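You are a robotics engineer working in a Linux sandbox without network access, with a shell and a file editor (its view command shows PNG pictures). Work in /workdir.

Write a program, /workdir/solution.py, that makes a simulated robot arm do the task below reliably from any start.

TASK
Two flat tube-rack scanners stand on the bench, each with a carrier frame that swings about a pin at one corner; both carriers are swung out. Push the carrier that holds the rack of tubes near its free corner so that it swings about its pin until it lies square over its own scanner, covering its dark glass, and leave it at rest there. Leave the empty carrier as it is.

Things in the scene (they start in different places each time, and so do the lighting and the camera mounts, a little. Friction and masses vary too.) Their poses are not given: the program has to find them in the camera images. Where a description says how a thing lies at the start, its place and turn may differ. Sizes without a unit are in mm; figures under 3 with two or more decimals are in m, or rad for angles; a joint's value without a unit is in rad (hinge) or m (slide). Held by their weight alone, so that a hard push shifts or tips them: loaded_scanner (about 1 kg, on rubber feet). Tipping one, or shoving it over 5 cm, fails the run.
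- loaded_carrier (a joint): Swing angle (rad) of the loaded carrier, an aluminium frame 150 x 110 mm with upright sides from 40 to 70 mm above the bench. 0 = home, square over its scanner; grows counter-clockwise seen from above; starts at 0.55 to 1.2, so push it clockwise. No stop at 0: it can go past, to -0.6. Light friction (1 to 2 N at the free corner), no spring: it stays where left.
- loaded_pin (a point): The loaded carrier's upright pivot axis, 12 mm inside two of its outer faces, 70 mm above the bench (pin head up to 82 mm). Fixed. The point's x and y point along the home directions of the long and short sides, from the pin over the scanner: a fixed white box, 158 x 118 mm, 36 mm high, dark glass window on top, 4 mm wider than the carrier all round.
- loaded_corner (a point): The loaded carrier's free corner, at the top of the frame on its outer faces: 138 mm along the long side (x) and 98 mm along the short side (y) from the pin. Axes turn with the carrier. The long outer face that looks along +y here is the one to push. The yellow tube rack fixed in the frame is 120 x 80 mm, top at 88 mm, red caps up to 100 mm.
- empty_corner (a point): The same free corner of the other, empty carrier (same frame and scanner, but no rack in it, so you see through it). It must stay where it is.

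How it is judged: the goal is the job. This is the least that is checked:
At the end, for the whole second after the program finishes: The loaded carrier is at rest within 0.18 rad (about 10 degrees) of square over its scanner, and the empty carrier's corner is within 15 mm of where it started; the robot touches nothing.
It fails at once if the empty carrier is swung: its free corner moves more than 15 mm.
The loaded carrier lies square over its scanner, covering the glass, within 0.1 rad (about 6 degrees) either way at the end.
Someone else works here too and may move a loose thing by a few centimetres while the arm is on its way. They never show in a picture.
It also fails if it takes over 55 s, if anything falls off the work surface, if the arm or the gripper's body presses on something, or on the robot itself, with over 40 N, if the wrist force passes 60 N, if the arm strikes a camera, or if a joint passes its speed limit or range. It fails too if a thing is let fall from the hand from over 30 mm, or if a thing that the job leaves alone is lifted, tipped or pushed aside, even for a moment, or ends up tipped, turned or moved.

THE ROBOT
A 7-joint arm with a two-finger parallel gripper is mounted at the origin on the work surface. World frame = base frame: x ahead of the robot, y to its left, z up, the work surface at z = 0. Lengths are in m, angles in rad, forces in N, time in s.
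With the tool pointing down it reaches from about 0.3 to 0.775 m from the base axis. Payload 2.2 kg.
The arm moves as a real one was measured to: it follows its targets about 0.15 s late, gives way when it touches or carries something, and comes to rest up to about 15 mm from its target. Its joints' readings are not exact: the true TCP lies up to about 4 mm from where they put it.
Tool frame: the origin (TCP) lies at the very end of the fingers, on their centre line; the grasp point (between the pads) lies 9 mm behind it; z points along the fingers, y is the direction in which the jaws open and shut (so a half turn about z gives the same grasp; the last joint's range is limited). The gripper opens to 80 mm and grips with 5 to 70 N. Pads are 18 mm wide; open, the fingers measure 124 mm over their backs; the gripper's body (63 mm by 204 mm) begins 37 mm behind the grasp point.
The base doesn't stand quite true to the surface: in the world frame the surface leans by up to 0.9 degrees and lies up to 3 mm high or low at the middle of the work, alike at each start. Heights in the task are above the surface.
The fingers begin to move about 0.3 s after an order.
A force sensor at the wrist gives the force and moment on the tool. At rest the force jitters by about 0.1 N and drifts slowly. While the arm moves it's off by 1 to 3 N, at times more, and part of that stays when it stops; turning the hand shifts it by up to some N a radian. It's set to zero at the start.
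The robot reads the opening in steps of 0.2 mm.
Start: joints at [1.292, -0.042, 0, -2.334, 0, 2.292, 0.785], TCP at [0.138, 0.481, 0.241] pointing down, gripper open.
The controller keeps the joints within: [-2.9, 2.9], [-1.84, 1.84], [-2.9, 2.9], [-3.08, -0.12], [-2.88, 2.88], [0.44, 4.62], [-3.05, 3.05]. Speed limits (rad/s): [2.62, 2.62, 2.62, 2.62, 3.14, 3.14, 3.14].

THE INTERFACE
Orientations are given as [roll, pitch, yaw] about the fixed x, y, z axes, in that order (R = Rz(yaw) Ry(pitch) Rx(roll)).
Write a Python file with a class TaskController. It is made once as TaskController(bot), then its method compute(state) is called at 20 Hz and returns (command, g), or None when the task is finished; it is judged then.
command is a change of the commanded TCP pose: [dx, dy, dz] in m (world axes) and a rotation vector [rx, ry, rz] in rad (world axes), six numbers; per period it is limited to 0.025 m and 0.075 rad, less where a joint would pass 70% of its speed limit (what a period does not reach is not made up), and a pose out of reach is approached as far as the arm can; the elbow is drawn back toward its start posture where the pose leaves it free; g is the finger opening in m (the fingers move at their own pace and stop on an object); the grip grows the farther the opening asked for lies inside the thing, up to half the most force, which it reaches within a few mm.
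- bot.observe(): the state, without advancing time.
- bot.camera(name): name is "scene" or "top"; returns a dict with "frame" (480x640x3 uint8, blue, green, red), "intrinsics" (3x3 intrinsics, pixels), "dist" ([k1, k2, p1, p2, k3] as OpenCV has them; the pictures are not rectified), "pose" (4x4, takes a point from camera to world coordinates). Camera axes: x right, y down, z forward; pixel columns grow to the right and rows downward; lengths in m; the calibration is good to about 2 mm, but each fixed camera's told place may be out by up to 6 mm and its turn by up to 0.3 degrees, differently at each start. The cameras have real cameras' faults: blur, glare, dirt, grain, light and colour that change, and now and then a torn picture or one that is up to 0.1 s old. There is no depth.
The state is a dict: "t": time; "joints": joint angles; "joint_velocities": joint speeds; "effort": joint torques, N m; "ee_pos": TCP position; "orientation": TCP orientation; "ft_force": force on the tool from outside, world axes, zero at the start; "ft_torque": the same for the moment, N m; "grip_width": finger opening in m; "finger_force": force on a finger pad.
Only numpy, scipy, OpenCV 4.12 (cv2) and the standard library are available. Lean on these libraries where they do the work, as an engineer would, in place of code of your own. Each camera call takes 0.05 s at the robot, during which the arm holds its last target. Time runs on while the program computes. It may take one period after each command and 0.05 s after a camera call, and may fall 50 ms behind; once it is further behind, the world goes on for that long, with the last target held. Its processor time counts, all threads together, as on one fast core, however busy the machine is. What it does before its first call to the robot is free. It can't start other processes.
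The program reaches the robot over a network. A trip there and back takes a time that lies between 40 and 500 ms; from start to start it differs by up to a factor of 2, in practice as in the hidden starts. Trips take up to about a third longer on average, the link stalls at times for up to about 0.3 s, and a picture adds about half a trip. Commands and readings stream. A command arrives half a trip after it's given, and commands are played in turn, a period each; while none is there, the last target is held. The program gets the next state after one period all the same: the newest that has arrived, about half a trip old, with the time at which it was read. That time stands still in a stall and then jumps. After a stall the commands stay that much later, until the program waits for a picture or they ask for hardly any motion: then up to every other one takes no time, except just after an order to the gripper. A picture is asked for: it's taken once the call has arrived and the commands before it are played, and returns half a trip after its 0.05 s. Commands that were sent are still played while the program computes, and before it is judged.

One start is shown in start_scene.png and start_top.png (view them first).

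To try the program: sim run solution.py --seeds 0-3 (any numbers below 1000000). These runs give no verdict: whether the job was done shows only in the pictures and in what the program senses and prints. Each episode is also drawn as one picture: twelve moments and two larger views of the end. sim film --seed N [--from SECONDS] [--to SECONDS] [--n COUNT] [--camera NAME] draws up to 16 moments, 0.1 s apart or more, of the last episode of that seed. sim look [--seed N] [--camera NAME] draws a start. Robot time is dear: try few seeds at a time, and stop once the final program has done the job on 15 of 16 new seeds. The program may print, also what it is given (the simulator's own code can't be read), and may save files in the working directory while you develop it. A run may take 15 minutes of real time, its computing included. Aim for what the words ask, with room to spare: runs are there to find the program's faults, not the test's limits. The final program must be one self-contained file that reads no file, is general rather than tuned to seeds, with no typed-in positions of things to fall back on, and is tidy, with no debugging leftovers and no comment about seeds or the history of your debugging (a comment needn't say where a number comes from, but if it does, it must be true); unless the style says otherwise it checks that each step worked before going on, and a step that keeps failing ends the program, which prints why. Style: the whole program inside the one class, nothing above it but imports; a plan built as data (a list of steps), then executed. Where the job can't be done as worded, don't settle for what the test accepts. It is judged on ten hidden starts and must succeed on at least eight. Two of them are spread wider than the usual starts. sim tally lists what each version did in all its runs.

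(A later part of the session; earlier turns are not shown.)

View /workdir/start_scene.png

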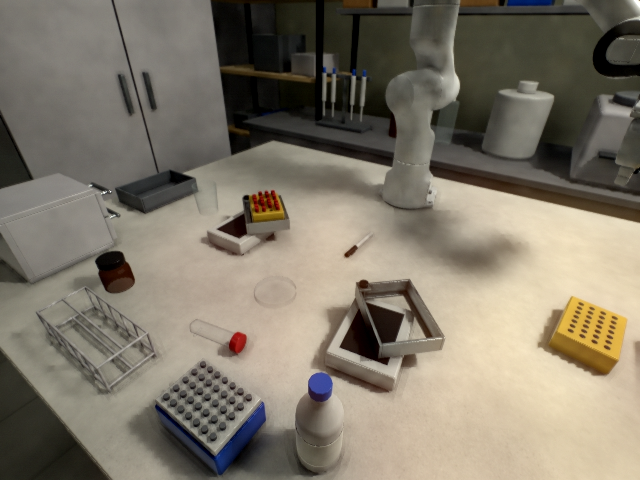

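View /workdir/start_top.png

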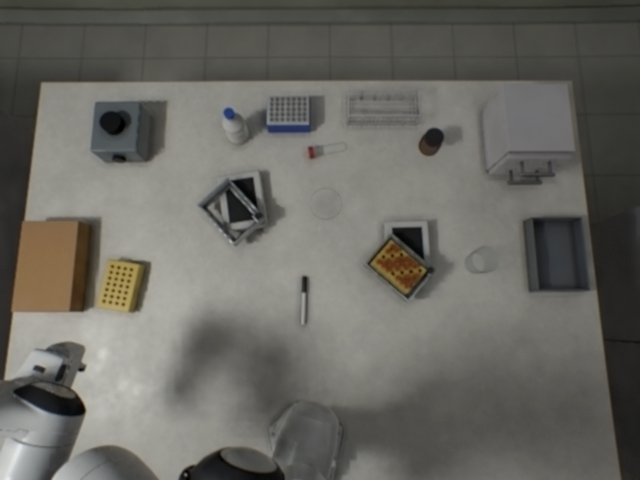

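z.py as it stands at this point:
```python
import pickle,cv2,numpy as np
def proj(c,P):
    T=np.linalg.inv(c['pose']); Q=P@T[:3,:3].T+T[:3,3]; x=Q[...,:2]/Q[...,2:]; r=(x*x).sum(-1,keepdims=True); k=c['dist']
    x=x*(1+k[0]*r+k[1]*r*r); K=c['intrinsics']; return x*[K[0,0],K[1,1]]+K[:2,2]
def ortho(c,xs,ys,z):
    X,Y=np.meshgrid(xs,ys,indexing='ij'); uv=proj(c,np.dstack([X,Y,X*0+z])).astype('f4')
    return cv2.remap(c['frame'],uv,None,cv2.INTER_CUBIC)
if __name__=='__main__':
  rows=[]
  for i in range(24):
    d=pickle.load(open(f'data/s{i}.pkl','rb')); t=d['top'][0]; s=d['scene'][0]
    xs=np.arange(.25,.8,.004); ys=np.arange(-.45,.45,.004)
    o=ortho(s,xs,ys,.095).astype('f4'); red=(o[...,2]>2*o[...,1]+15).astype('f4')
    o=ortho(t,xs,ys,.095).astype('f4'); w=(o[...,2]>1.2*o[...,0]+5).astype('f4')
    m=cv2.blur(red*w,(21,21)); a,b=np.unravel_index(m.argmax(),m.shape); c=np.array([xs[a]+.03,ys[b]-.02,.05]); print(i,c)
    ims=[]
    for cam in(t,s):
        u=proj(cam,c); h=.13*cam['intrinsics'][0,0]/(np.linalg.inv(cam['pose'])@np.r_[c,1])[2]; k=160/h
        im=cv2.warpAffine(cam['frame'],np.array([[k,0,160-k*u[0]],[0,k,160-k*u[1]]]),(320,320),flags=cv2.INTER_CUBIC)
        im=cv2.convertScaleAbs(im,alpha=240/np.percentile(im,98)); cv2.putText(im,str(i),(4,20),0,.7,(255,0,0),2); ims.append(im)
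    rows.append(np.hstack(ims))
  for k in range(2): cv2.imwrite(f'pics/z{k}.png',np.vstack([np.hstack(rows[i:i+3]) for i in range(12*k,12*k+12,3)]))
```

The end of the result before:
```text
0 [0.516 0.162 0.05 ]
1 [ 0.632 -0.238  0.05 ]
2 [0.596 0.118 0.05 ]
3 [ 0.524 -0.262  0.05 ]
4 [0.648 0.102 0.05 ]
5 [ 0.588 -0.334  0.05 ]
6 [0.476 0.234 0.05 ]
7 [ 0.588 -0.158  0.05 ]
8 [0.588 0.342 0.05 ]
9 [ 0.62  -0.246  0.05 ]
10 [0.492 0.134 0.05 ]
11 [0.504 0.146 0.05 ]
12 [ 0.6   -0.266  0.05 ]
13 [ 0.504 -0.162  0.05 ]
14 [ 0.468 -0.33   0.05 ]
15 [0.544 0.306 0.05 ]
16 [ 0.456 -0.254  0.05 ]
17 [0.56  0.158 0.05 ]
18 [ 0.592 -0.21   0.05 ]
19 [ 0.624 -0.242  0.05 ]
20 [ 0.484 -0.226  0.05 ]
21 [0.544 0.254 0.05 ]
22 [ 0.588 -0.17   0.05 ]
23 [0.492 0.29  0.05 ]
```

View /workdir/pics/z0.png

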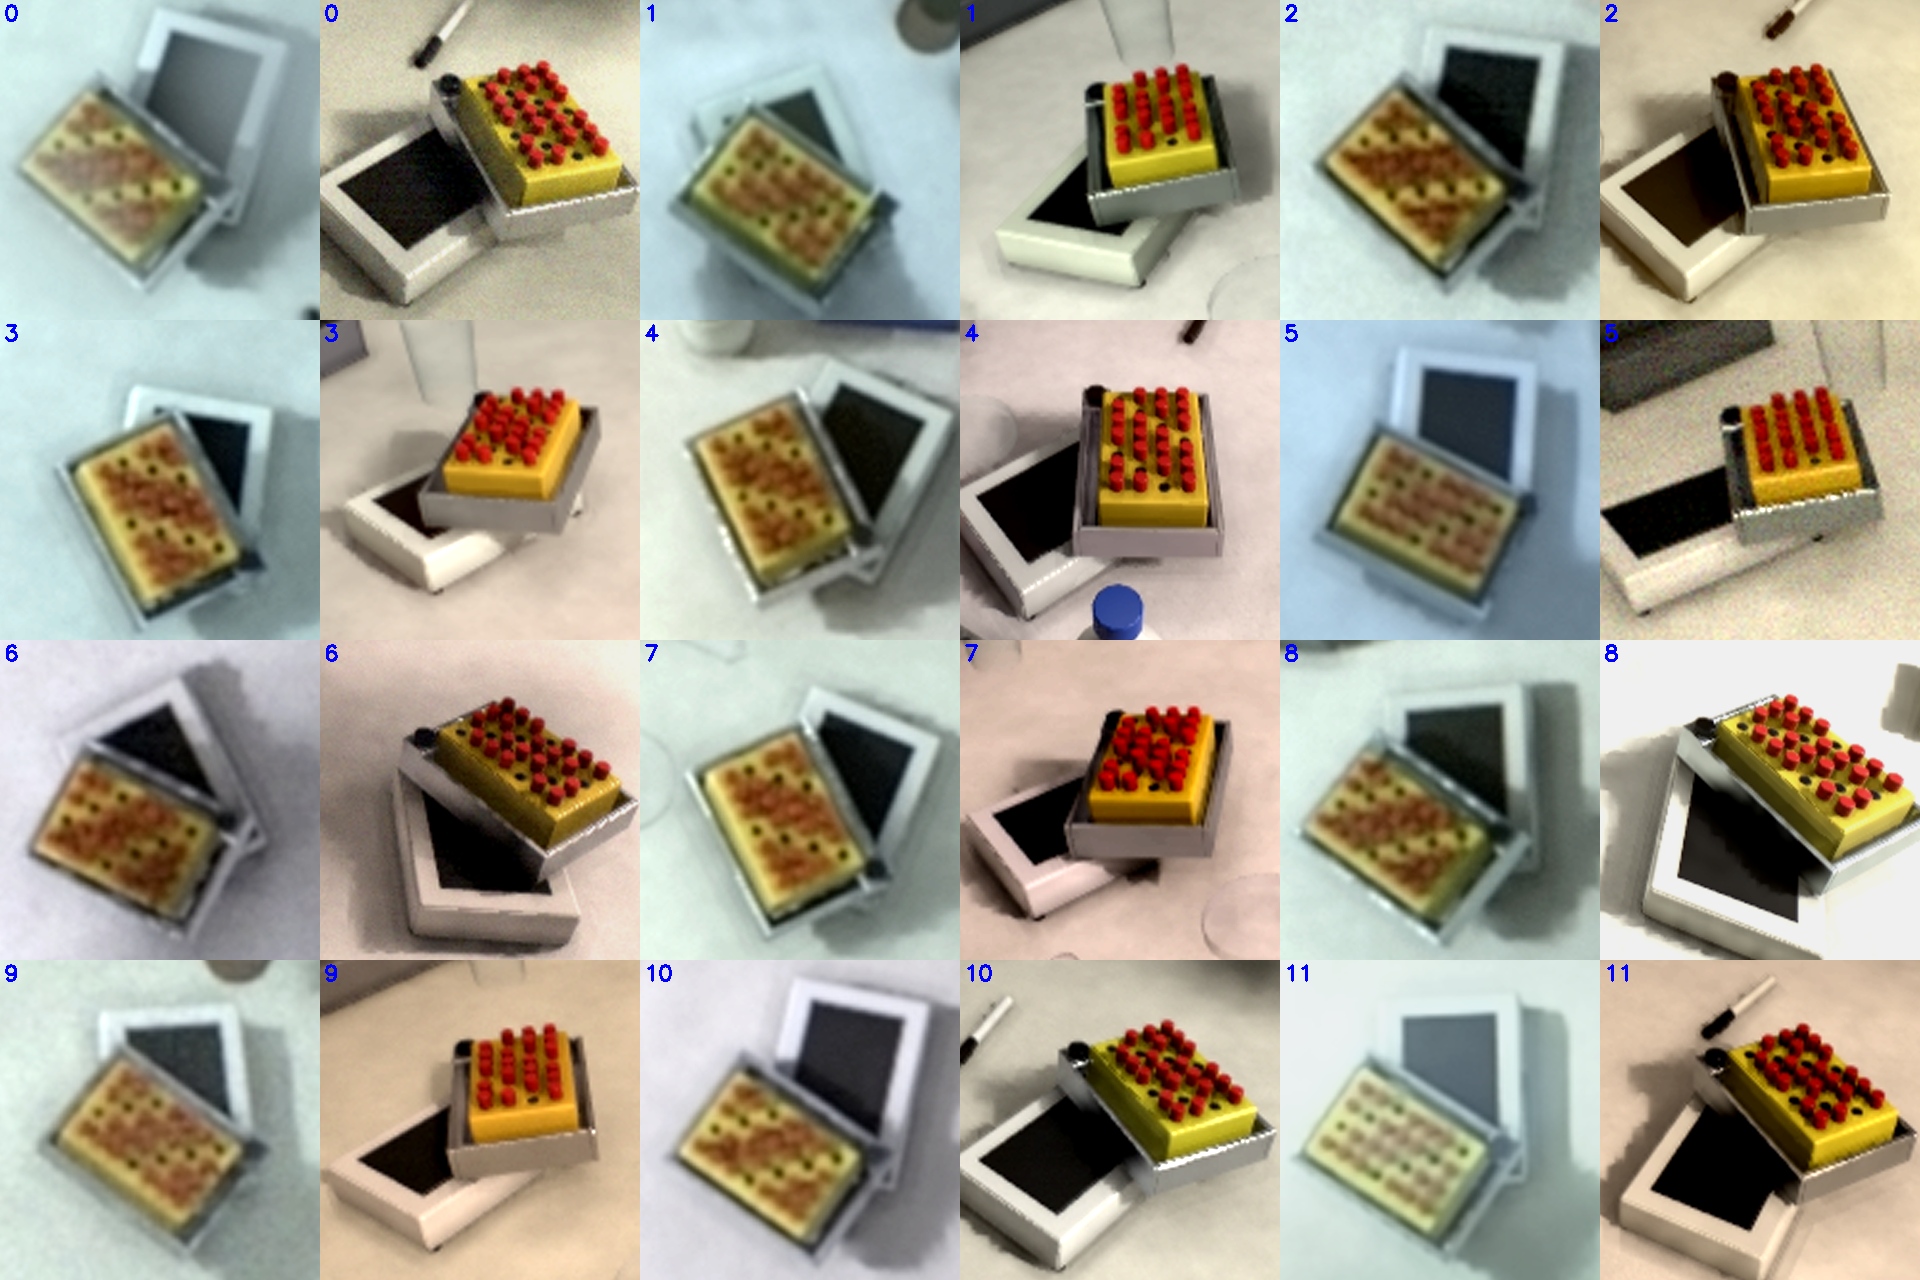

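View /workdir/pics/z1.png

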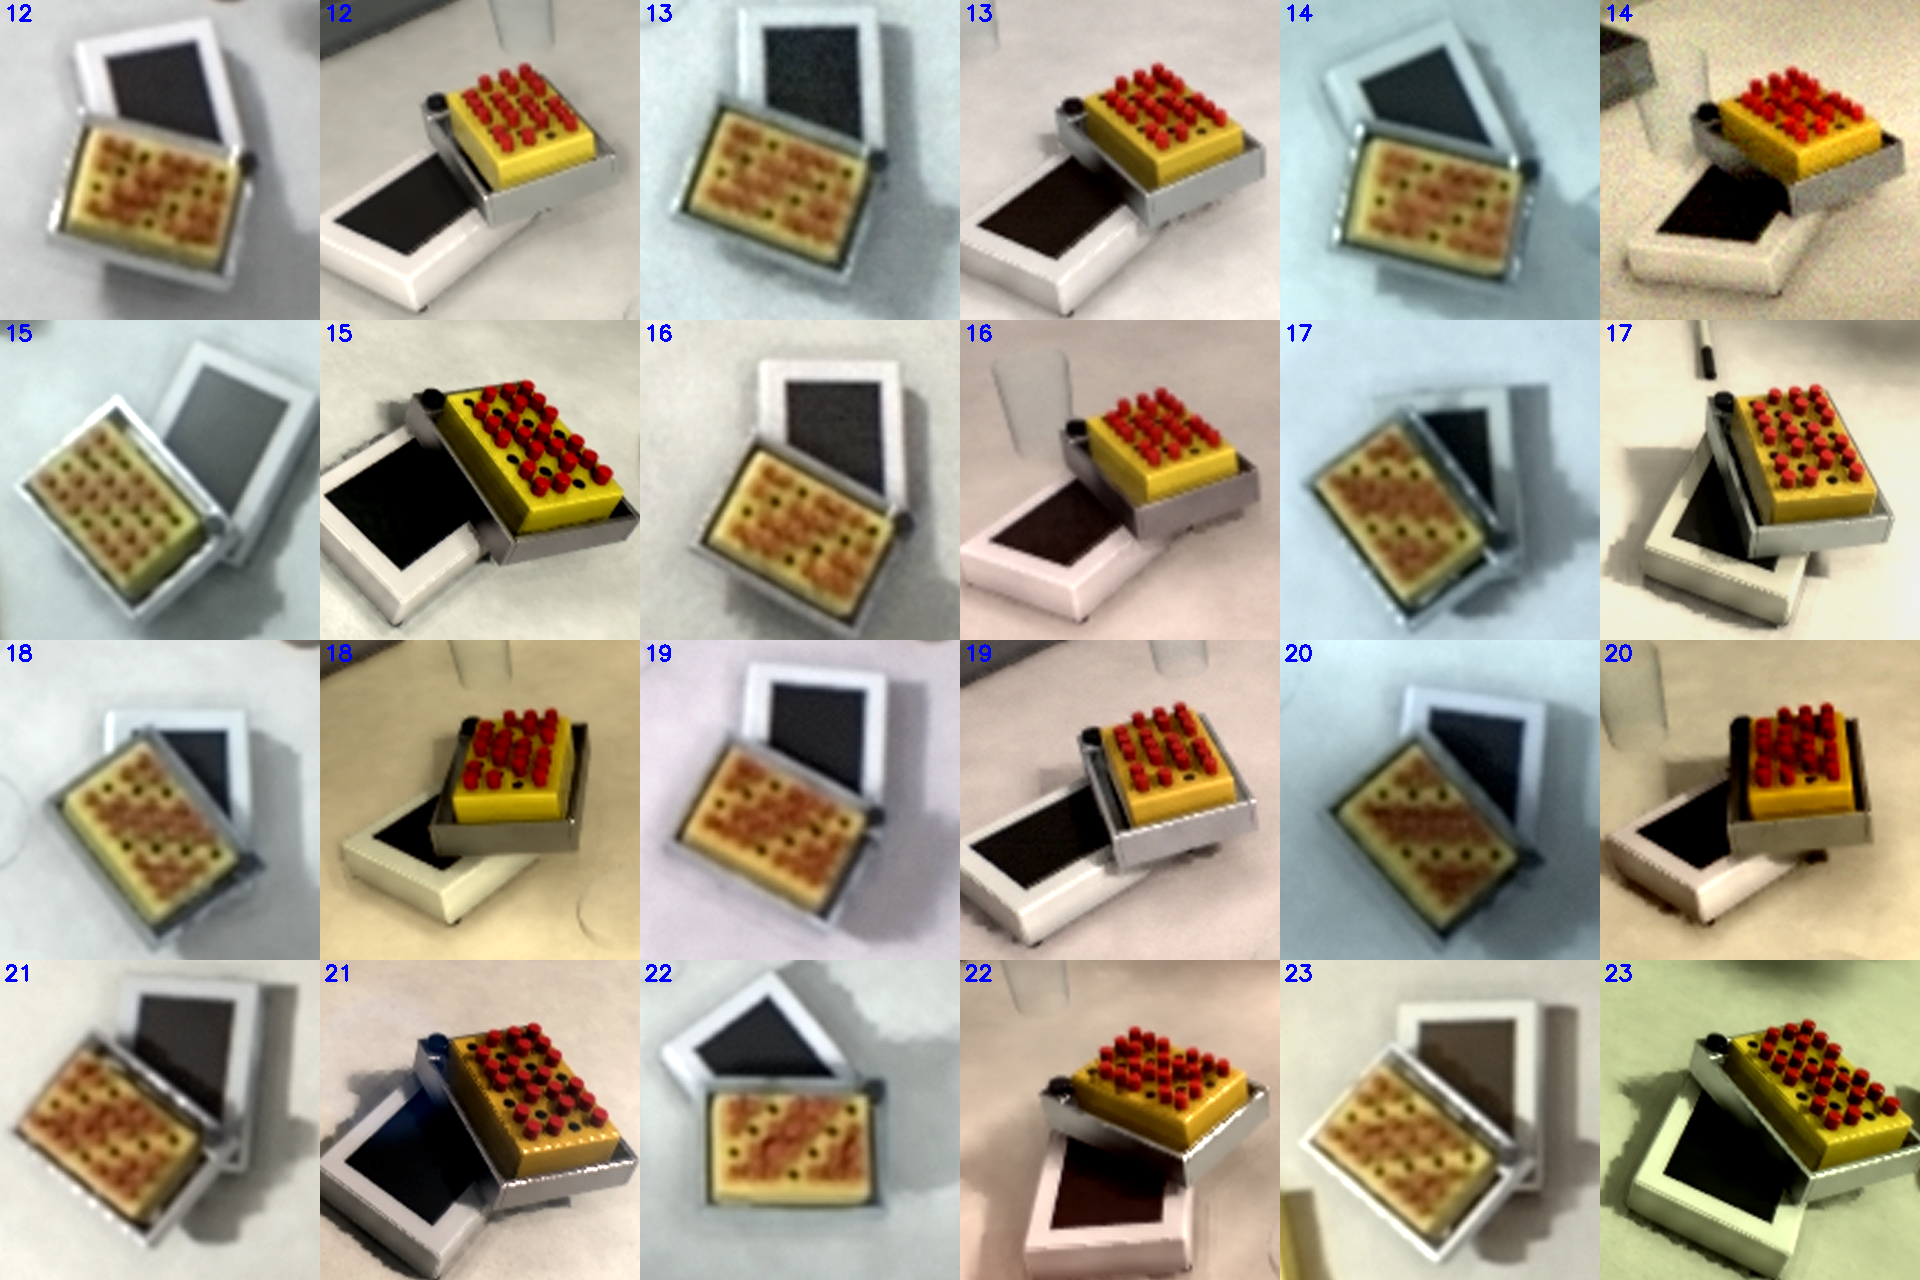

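```bash
cd /workdir; cat > vis.py <<'E'
import itertools

import cv2
import numpy as np
from scipy.optimize import least_squares
from scipy.spatial.transform import Rotation


class V:
    # Boxes as (x0, x1, y0, y1, z0, z1), measured from the foot of the pin.
    SCANNER = (-0.016, 0.142, -0.016, 0.102, 0.003, 0.036)
    GLASS = (0.003, 0.123, 0.003, 0.083, 0.036, 0.036)
    FRAME = (-0.012, 0.138, -0.012, 0.098, 0.040, 0.070)
    OPENING = (-0.008, 0.134, -0.008, 0.094, 0.070, 0.070)
    RACK = (0.003, 0.123, 0.003, 0.083, 0.045, 0.088)
    CAP_PITCH, CAP_RADIUS, CAP_TOP = 0.018, 0.0055, 0.100
    PIN_RADIUS, PIN_TOP = 0.010, 0.082

    # Surface labels of the drawn model; the side faces of the boxes follow on from SIDES.
    BENCH, LID, WINDOW, RIM, GAP, PIN, YELLOW, RED, SIDES = range(9)

    CELL = 0.002
    HALF = 90

    @staticmethod
    def place(points, pin, yaw):
        """Points given in a frame at the pin, turned by yaw, in world coordinates."""
        c, s = np.cos(yaw), np.sin(yaw)
        return np.asarray(points) @ np.array([[c, s, 0], [-s, c, 0], [0, 0, 1]]) + [*pin, 0]

    @staticmethod
    def outline(box, z):
        x0, x1, y0, y1 = box[:4]
        return np.array([[x0, y0, z], [x1, y0, z], [x1, y1, z], [x0, y1, z]])

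    @staticmethod
    def pixels(shot, points):
        local = (points - shot["pose"][:3, 3]) @ shot["pose"][:3, :3]
        local[:, 2] = np.maximum(local[:, 2], 0.05)
        return cv2.projectPoints(local, np.zeros(3), np.zeros(3), shot["intrinsics"], np.asarray(shot["dist"]))[0][:, 0]

    def flatten(self, shot, origin, cell, size):
        """Resample a picture on the level plane of the rack's top: columns along x, rows along y."""
        eye = shot["pose"][:3, 3]
        to_ray = shot["pose"][:3, :3].T @ np.column_stack([[cell, 0, 0], [0, cell, 0], [*origin, self.RACK[5]] - eye])
        maps = cv2.initUndistortRectifyMap(shot["intrinsics"], np.asarray(shot["dist"]), np.linalg.inv(to_ray), np.eye(3), size, cv2.CV_32FC1)
        image = cv2.remap(shot["frame"].astype(np.float32), *maps, cv2.INTER_LINEAR, borderMode=cv2.BORDER_REPLICATE)
        seen = cv2.remap(shot["clear"], *maps, cv2.INTER_NEAREST) > 0
        level = image.max(axis=2)
        sample = image[seen & (level < 245) & (level > 15)]
        image /= np.median(sample, axis=0).clip(5) if len(sample) else 128
        blue, green, red = cv2.split(image)
        return dict(image=image, seen=seen, eye=eye, origin=np.asarray(origin),
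                    warm=np.clip(((red - blue) / (red + blue + 0.15) - 0.06) / 0.12, 0, 1) * (red > 0.2),
                    red=np.clip(((red - green) / (red + green + 0.15) - 0.15) / 0.2, 0, 1))

    def draw(self, view, pose, cell):
        """Label picture of the scanner at pose (pin x, pin y, home yaw, carrier yaw) in a flattened view."""
        size = round(2 * self.HALF * self.CELL / cell)
        labels = np.zeros((size, size), np.uint8)
        eye = view["eye"]

        def spots(points, yaw):
            rays = self.place(points, pose[:2], yaw) - eye
            flat = eye[:2] + rays[..., :2] * (self.RACK[5] - eye[2]) / rays[..., 2:]
            return np.rint((flat - view["origin"]) / cell * 16).astype(np.int32)

        def fill(polygon, label):
            cv2.fillConvexPoly(labels, np.asarray(polygon), int(label), shift=4)

        def box(extent, yaw, top_label, side_label):
            low, high = (spots(self.outline(extent, z), yaw) for z in extent[4:])
            facing = []
            for i in range(4):
                side = np.array([low[i - 1], low[i], high[i], high[i - 1]])
                if cv2.contourArea(side, True) > 0:
                    fill(side, side_label + i)
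                    facing.append((i, side, side_label + i))
            fill(high, top_label)
            return facing

        home, yaw = pose[2:]
        box(self.SCANNER, home, self.LID, self.SIDES)
        fill(spots(self.outline(self.GLASS, self.GLASS[5]), home), self.WINDOW)
        near_walls = box(self.FRAME, yaw, self.RIM, self.SIDES + 4)
        opening = spots(self.outline(self.OPENING, self.OPENING[5]), yaw)
        fill(opening, self.GAP)
        box(self.RACK, yaw, self.YELLOW, self.SIDES + 8)
        for i, side, label in near_walls:
            fill(side, label)
            fill([side[3], side[2], opening[i], opening[i - 1]], self.RIM)
        fill(cv2.convexHull(spots(self.pin_head, yaw)), self.PIN)
        box((*self.RACK[:4], self.FRAME[5], self.RACK[5]), yaw, self.YELLOW, self.SIDES + 8)
        for cap in spots(self.caps, yaw):
            fill(cv2.convexHull(cap), self.RED)
        return labels

    def __init__(self):
        def drum(x, y, radius, z0, z1):
            return [[x + radius * np.cos(a), y + radius * np.sin(a), z] for a in np.arange(8) * np.pi / 4 for z in (z0, z1)]
        self.centre = self.outline(self.RACK, 0).mean(axis=0)
        self.pin_head = np.array(drum(0, 0, self.PIN_RADIUS, self.FRAME[5], self.PIN_TOP))
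        self.caps = np.array([drum(*(self.centre[:2] + self.CAP_PITCH * np.array([i - 2.5, j - 1.5])), self.CAP_RADIUS, self.RACK[5], self.CAP_TOP)
                              for i in range(6) for j in range(4)])

    def find_rack(self, shots):
        """Rough place of the rack: yellow or red in both cameras at the rack's height, with red caps."""
        cell, origin = 0.005, np.array([0.2, -0.65])
        a, b = (self.flatten(shot, origin, cell, (130, 260)) for shot in shots)
        both = a["warm"] * b["warm"] * a["seen"] * b["seen"]
        score = cv2.blur(both, (17, 17)) * cv2.blur(both * np.maximum(a["red"], b["red"]), (17, 17))
        _, best, _, spot = cv2.minMaxLoc(score)
        self.dbg=best
        return origin + cell * np.array(spot) if best > 0.02 else None

    def about(self, centre, yaw, swing):
        return np.array([*self.place(-self.centre, centre, yaw)[:2], yaw - swing, yaw])

    def match_rack(self, views, centre, yaws):
        """Centre and yaw at which the rack's silhouette best covers the yellow and red of the views."""
        cell, margin = 2 * self.CELL, 20
        evidence = [cv2.pyrDown(((v["warm"] - 0.4) * v["seen"]).astype(np.float32)) for v in views]
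        matches = []
        for yaw in yaws:
            score = 0
            for view, picture in zip(views, evidence):
                labels = self.draw(view, self.about(centre, yaw, 0), cell)[margin:-margin, margin:-margin]
                shape = (labels == self.YELLOW) | (labels == self.RED) | (labels >= self.SIDES + 8)
                score = score + cv2.matchTemplate(picture, shape.astype(np.float32), cv2.TM_CCORR)
            _, best, _, spot = cv2.minMaxLoc(score)
            matches.append((best, centre + cell * (np.array(spot) - margin), yaw))
        return max(matches, key=lambda m: m[0])[1:]

    def glass_evidence(self, views, pose):
        """How much darker than the scanner's lid the glass and the pin are at this pose."""
        total = 0
        for view in views:
            labels = self.draw(view, pose, self.CELL)[view["seen"]]
            dark = np.clip(0.55 - view["image"][..., 1][view["seen"]], -0.3, 0.3)
            sums = np.bincount(labels, dark, self.SIDES)
            total += sums[self.WINDOW] + sums[self.PIN] - np.maximum(dark[labels == self.LID], 0).sum()
        return total

    def colours(self, view, labels):
        labels = labels[view["used"]]
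        count = np.bincount(labels, minlength=256).clip(1)
        return np.stack([np.bincount(labels, c, 256) / count for c in view["samples"].T], axis=1).astype(np.float32)

    def detail(self, view, image, blur):
        image = cv2.GaussianBlur(image, (0, 0), blur)
        return (image - 0.8 * cv2.blur(image, (13, 13))).reshape(-1, 3)[view["index"]].ravel()

    def misfit(self, view, pose, blur):
        labels = self.draw(view, pose, self.CELL / 2)
        palette = self.colours(view, labels[::2, ::2])
        drawn = cv2.pyrDown(cv2.LUT(cv2.merge([labels] * 3), palette[None]))
        error = (cv2.GaussianBlur(drawn, (0, 0), 1.0) - view["tone"]) * view["mask"]
        return self.detail(view, error, blur)

    def refine(self, view, pose, blurs=(2.0, 0.8)):
        pass

    def prepare(self, view, pose):
        near = cv2.dilate(self.draw(view, pose, self.CELL), np.ones((15, 15), np.uint8)) > 0
        view["tone"] = np.sqrt(view["image"].clip(0, 1.6))
        view["used"] = near & view["seen"]
        view["samples"] = view["tone"][view["used"]]
        view["mask"] = cv2.merge([view["used"].astype(np.float32)] * 3)
        view["index"] = np.flatnonzero(view["used"])[::2]

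    def fit(self, views, pose):
        steps = np.array([0.001, 0.001, 0.012, 0.012, 0.001, 0.001])
        x = np.r_[pose, 0, 0]
        def poses(x):
            return [x[:4] + sign * np.r_[x[4:], 0, 0] for sign in (1, -1)]
        for blur in (2.0, 0.8):
            for view, p in zip(views, poses(x)):
                self.prepare(view, p)
            def residual(x):
                return np.concatenate([self.misfit(v, p, blur) for v, p in zip(views, poses(x))] + [x[4:] * 50])
            def slopes(x):
                return np.column_stack([(residual(x + d) - residual(x - d)) / (2 * d.sum()) for d in np.diag(steps)])
            r = least_squares(residual, x, slopes, x_scale=steps, loss="soft_l1", f_scale=0.05, max_nfev=8, ftol=2e-3)
            x = r.x
        q = [1 - np.sum(self.misfit(v, p, blur) ** 2) / np.sum(self.detail(v, (v["tone"] - v["samples"].mean(0)) * v["mask"], blur) ** 2) for v, p in zip(views, poses(x))]
        return x, poses(x), q

    def locate(self, shots):
        centre = self.find_rack(shots)
        views = [self.flatten(s, centre - self.HALF * self.CELL, self.CELL, (2 * self.HALF,) * 2) for s in shots]
        centre, yaw = self.match_rack(views, centre, np.arange(0, np.pi, 0.07))
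        pose = max((self.about(centre, y, s) for y in (yaw, yaw - np.pi) for s in np.arange(0.3, 1.55, 0.07)), key=lambda p: self.glass_evidence(views, p))
        return views, pose, self.fit(views, pose)
E
cat > tv.py <<'E'
import os; os.environ['OPENBLAS_NUM_THREADS']='1'
import pickle,cv2,numpy as np,time
from vis import V
cv2.setNumThreads(1)
np.set_printoptions(precision=3,suppress=True,linewidth=200)
def overlay(v,view,p):
    l=v.draw(view,p,.001); im=cv2.convertScaleAbs(cv2.warpAffine(view['image'],np.array([[2.,0,0],[0,2,0]]),l.shape,flags=cv2.INTER_CUBIC),alpha=170)
    s=cv2.resize(view['seen'].astype('u1'),l.shape)==0; im[s]=im[s]*[1,.6,.6]
    l[l==v.RED]=v.YELLOW
    e=(l!=np.roll(l,1,0))|(l!=np.roll(l,1,1)); im[e]=im[e]*.4+[0,150,0]; return im[20:-20,20:-20].copy()
if __name__=='__main__':
  v=V(); rows=[]; out=[]
  for i in range(24):
    d=pickle.load(open(f'data/s{i}.pkl','rb')); shots=[d['top'][0],d['scene'][0]]
    for s in shots: s['clear']=np.ones((480,640),'u1')
    t=time.process_time(); views,p0,(x,ps,q)=v.locate(shots)
    print(i,'%.2f'%v.dbg,p0-x[:4],x,'sw %.3f'%(x[3]-x[2]),np.array(q),'%.2fs'%(time.process_time()-t)); out.append((views,ps))
    rows.append(np.hstack([overlay(v,a,b) for a,b in zip(views,ps)]))
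  pickle.dump(out,open('fits.pkl','wb'))
  for k in range(2): cv2.imwrite(f'pics/z{k}.png',np.vstack([np.hstack(rows[i:i+3]) for i in range(12*k,12*k+12,3)]))
E
python3 tv.py
```

View /workdir/pics/z0.png

```text
0 0.40 [ 0.001  0.002 -0.038 -0.014] [ 0.482  0.114 -0.332  0.854  0.006  0.002] sw 1.186 [0.412 0.591] 0.40s
1 0.47 [ 0.003  0.004 -0.045 -0.024] [ 0.587 -0.296  0.305  0.864 -0.006  0.002] sw 0.559 [0.548 0.632] 0.36s
2 0.59 [-0.002  0.007 -0.05  -0.025] [ 0.556  0.059 -0.25   0.725  0.002 -0.001] sw 0.975 [0.617 0.626] 0.40s
3 0.66 [ 0.002  0.002 -0.006  0.031] [ 0.456 -0.319 -0.154  0.459 -0.001 -0.005] sw 0.613 [0.653 0.612] 0.36s
4 0.48 [-0.     0.003  0.004  0.02 ] [ 0.598  0.047 -0.374  0.54  -0.001 -0.001] sw 0.914 [0.596 0.652] 0.42s
5 0.53 [ 0.004  0.002 -0.044  0.015] [ 0.556 -0.39  -0.256  0.965 -0.003  0.001] sw 1.221 [0.687 0.746] 0.43s
6 0.57 [ 0.002  0.005 -0.037 -0.011] [ 0.457  0.174  0.507  1.131 -0.003 -0.001] sw 0.624 [0.599 0.54 ] 0.34s
7 0.69 [ 0.002  0.003 -0.057  0.019] [ 0.529 -0.214 -0.313  0.541  0.001 -0.002] sw 0.854 [0.639 0.623] 0.46s
8 0.47 [-0.007  0.005 -0.081 -0.076] [ 0.557  0.284  0.131  0.986 -0.002 -0.001] sw 0.855 [0.538 0.392] 0.34s
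9 0.54 [-0.     0.005 -0.021  0.006] [ 0.579 -0.306  0.001  0.834  0.004 -0.003] sw 0.833 [0.667 0.693] 0.32s
10 0.55 [-0.002  0.003 -0.042 -0.014] [ 0.462  0.075 -0.188  0.994 -0.001 -0.003] sw 1.182 [0.61  0.552] 0.42s
11 0.30 [-0.001  0.005 -0.048  0.   ] [ 0.481  0.093  0.098  1.05  -0.004  0.001] sw 0.952 [0.554 0.6  ] 0.36s
12 0.53 [ 0.006  0.006 -0.038  0.052] [ 0.584 -0.326  0.088  1.208 -0.003 -0.001] sw 1.121 [0.577 0.699] 0.31s
13 0.66 [ 0.001  0.004 -0.063 -0.   ] [ 0.494 -0.217 -0.027  1.19   0.002 -0.   ] sw 1.218 [0.661 0.639] 0.28s
14 0.70 [ 0.     0.002 -0.024 -0.002] [ 0.461 -0.39   0.424  1.332 -0.005 -0.003] sw 0.908 [0.624 0.601] 0.41s
15 0.47 [ 0.006  0.002 -0.042  0.063] [ 0.502  0.251 -0.398  0.777 -0.001  0.002] sw 1.175 [0.486 0.64 ] 0.41s
16 0.61 [ 0.002  0.007 -0.003 -0.024] [ 0.434 -0.318  0.053  1.144 -0.01  -0.011] sw 1.091 [0.608 0.607] 0.42s
17 0.45 [0.004 0.001 0.004 0.026] [ 0.51   0.105  0.116  0.674 -0.006  0.002] sw 0.558 [0.586 0.557] 0.36s
18 0.60 [ 0.002  0.007 -0.043 -0.018] [ 0.536 -0.27   0.023  0.648 -0.002 -0.003] sw 0.625 [0.628 0.657] 0.33s
19 0.58 [ 0.003  0.004 -0.036  0.027] [ 0.597 -0.296 -0.124  1.023  0.002  0.002] sw 1.147 [0.685 0.688] 0.37s
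20 0.66 [ 0.002  0.005 -0.084 -0.001] [ 0.432 -0.285 -0.146  0.701 -0.    -0.002] sw 0.846 [0.642 0.687] 0.42s
21 0.53 [0.001 0.002 0.027 0.025] [ 0.511  0.206 -0.257  0.745  0.005  0.004] sw 1.002 [0.535 0.608] 0.42s
22 0.71 [-0.006 -0.    -0.093 -0.06 ] [ 0.606 -0.219  0.703  1.6    0.001 -0.005] sw 0.897 [0.672 0.572] 0.39s
23 0.41 [ 0.003  0.002 -0.     0.013] [ 0.456  0.231  0.05   0.897  0.002 -0.004] sw 0.847 [0.523 0.505] 0.47s
```

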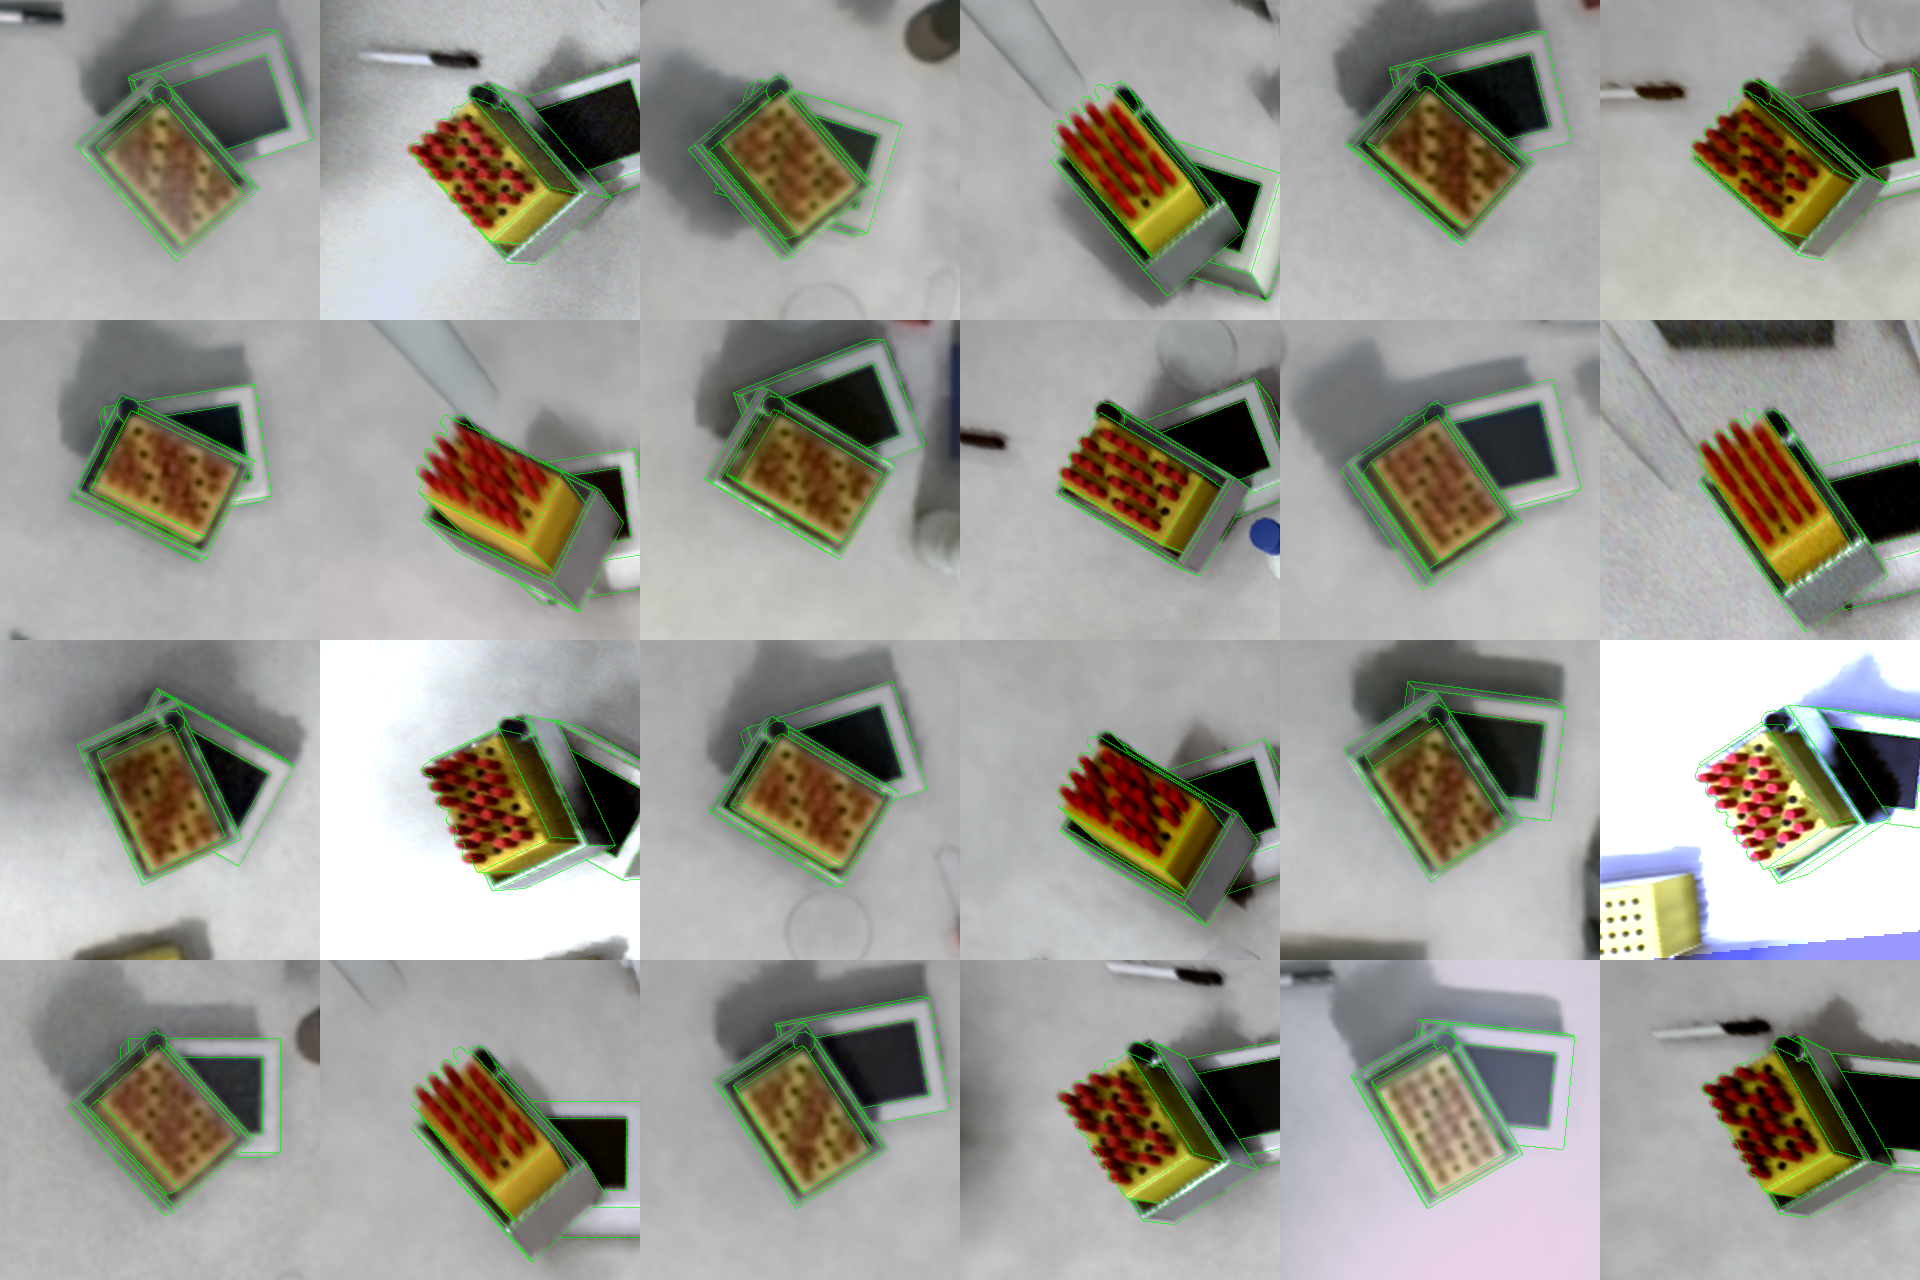

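```bash
cd /workdir; python3 - <<'E'
s=open('vis.py').read()
s=s.replace("HALF = 90","HALF = 100")
s=s.replace('''        level = image.max(axis=2)
        sample = image[seen & (level < 245) & (level > 15)]
        image /= np.median(sample, axis=0).clip(5) if len(sample) else 128
''','''        sample = image[::3, ::3].reshape(-1, 3)
        unclipped = sample[sample.max(axis=1) < 250]
        white = np.median(unclipped if len(unclipped) > 0.6 * len(sample) else sample, axis=0).clip(5)
        image /= white * np.median(sample[:, 1]).clip(5) / white[1]
''')
s=s.replace("views = [self.flatten(s, centre - self.HALF * self.CELL,","views = [self.flatten(s, centre + (s['pose'][:2,3]-centre)*0.04/s['pose'][2,3] - self.HALF * self.CELL,")
open('vis.py','w').write(s)
E
python3 tv.py >/dev/null
cat > cal.py <<'E'
from tv import *
F=pickle.load(open('fits.pkl','rb'))
def cost():
    v=V(); return np.array([sum(np.sqrt(1+(v.misfit(vs[k],ps[k],.8)/.05)**2).sum()-len(vs[k]['index'])*3 for vs,ps in F) for k in(0,1)]).round()
for n,vals in dict(CAP_PITCH=[.017,.0175,.018,.0185,.019],CAP_RADIUS=[.004,.0045,.005,.0055,.006],PIN_RADIUS=[.008,.009,.01,.011],
  GLASS=[(a,.126-a,b,.086-b,.036,.036) for a in(.001,.003,.005) for b in(.001,.003,.005)],
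  OPENING=[(a,.126-a,a,.086-a,.07,.07) for a in(-.01,-.009,-.008,-.006,-.004)],
  RACK=[(a,.12+a,b,.08+b,.045,.088) for a,b in[(.003,.003),(.005,.003),(.003,.005),(.001,.003),(.003,.001)]]).items():
    r=[]
    for x in vals: setattr(V,n,x); r.append(cost()); print(n,np.array(x),r[-1])
    setattr(V,n,vals[np.argmin(np.sum(r,1))])
v=V(); D=[]
for vs,ps in F:
    a=[v.fit([vs[k],vs[k]],ps[k]+[0,0,.03,-.03])[0] for k in(0,1)]; D.append(a[0][:4]-a[1][:4])
print(np.array(D),np.mean(D,0),np.std(D,0))
# bottle cap
from z import ortho
for i in range(24):
    d=pickle.load(open(f'data/s{i}.pkl','rb')); xs=np.arange(.65,.95,.002); ys=np.arange(.12,.4,.002); b=[]
    for z in np.arange(.1,.2,.005):
        m=1
        for c in('top','scene'):
            o=ortho(d[c][0],xs,ys,z).astype('f4'); m=m*np.clip((o[...,0]-o[...,2])/(o[...,0]+o[...,2]+20)-.15,0,1)
        m=cv2.blur(m,(11,11)); k=np.unravel_index(m.argmax(),m.shape); b.append((m.max(),xs[k[0]],ys[k[1]],z))
    b=np.array(max(b)); print(i,b[1:],np.linalg.norm(b[1:3]-F[i][1][0][:2]).round(3))
E
python3 cal.py
```

```text
CAP_PITCH 0.017 [151337. 306791.]
CAP_PITCH 0.0175 [151410. 308988.]
CAP_PITCH 0.018 [151967. 312694.]
CAP_PITCH 0.0185 [152988. 318631.]
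CAP_PITCH 0.019 [154228. 325434.]
CAP_RADIUS 0.004 [153257. 307110.]
CAP_RADIUS 0.0045 [152693. 306476.]
CAP_RADIUS 0.005 [152046. 306237.]
CAP_RADIUS 0.0055 [151337. 306791.]
CAP_RADIUS 0.006 [150525. 307990.]
PIN_RADIUS 0.008 [151288. 305149.]
PIN_RADIUS 0.009 [151260. 305711.]
PIN_RADIUS 0.01 [151337. 306791.]
PIN_RADIUS 0.011 [151638. 308235.]
GLASS [0.001 0.125 0.001 0.085 0.036 0.036] [164737. 329809.]
GLASS [0.001 0.125 0.003 0.083 0.036 0.036] [155727. 315998.]
GLASS [0.001 0.125 0.005 0.081 0.036 0.036] [159066. 323271.]
GLASS [0.003 0.123 0.001 0.085 0.036 0.036] [160214. 318924.]
GLASS [0.003 0.123 0.003 0.083 0.036 0.036] [151288. 305149.]
GLASS [0.003 0.123 0.005 0.081 0.036 0.036] [155016. 313949.]
GLASS [0.005 0.121 0.001 0.085 0.036 0.036] [164281. 319364.]
GLASS [0.005 0.121 0.003 0.083 0.036 0.036] [155966. 306662.]
GLASS [0.005 0.121 0.005 0.081 0.036 0.036] [159540. 315417.]
OPENING [-0.01   0.136 -0.01   0.096  0.07   0.07 ] [156970. 310834.]
OPENING [-0.009  0.135 -0.009  0.095  0.07   0.07 ] [153872. 307130.]
OPENING [-0.008  0.134 -0.008  0.094  0.07   0.07 ] [151288. 305149.]
OPENING [-0.006  0.132 -0.006  0.092  0.07   0.07 ] [150143. 307609.]
OPENING [-0.004  0.13  -0.004  0.09   0.07   0.07 ] [154628. 314930.]
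RACK [0.003 0.123 0.003 0.083 0.045 0.088] [151288. 305149.]
RACK [0.005 0.125 0.003 0.083 0.045 0.088] [150524. 299943.]
RACK [0.003 0.123 0.005 0.085 0.045 0.088] [149319. 308686.]
RACK [0.001 0.121 0.003 0.083 0.045 0.088] [152434. 312251.]
RACK [0.003 0.123 0.001 0.081 0.045 0.088] [154349. 317043.]
[[ 0.012  0.003  0.016  0.015]
 [-0.011  0.003 -0.003  0.017]
 [ 0.005 -0.003  0.007  0.008]
 [-0.002 -0.011  0.022  0.01 ]
 [-0.001 -0.002  0.023 -0.002]
 [-0.007  0.001  0.009 -0.009]
 [-0.005 -0.001 -0.002 -0.004]
 [ 0.    -0.006  0.027 -0.004]
 [-0.005 -0.001 -0.008  0.007]
 [ 0.007 -0.006  0.016 -0.   ]
 [-0.002 -0.006  0.014  0.017]
 [-0.007  0.002 -0.002  0.023]
 [-0.005 -0.001 -0.013  0.009]
 [ 0.007 -0.001  0.012  0.017]
 [-0.008 -0.005 -0.01   0.026]
 [-0.002  0.004  0.006  0.021]
 [-0.016 -0.02  -0.018  0.025]
 [-0.012  0.006  0.003 -0.007]
 [-0.004 -0.007  0.019  0.01 ]
 [ 0.004  0.004  0.015 -0.   ]
 [-0.001 -0.006  0.024 -0.002]
 [ 0.011  0.009  0.007  0.003]
 [ 0.001 -0.009 -0.009  0.001]
 [ 0.003 -0.007 -0.007  0.002]] [-0.002 -0.003  0.006  0.008] [0.007 0.006 0.013 0.01 ]
0 [0.794 0.268 0.16 ] 0.342
1 [0.78  0.326 0.14 ] 0.651
2 [0.84  0.232 0.155] 0.331
3 [0.808 0.246 0.145] 0.671
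4 [0.798 0.192 0.145] 0.248
5 [0.818 0.192 0.145] 0.639
6 [0.802 0.242 0.145] 0.354
7 [0.828 0.26  0.145] 0.562
8 [0.816 0.242 0.145] 0.264
9 [0.804 0.18  0.15 ] 0.537
10 [0.8   0.27  0.145] 0.393
11 [0.798 0.174 0.14 ] 0.331
12 [0.83  0.232 0.145] 0.611
13 [0.812 0.218 0.155] 0.538
14 [0.78  0.172 0.145] 0.651
15 [0.826 0.31  0.145] 0.33
16 [0.844 0.252 0.135] 0.719
17 [0.828 0.3   0.14 ] 0.377
18 [0.83  0.268 0.14 ] 0.616
19 [0.798 0.268 0.15 ] 0.595
20 [0.838 0.192 0.145] 0.628
21 [0.854 0.236 0.16 ] 0.338
22 [0.838 0.256 0.15 ] 0.532
23 [0.65  0.12  0.195] 0.22
```

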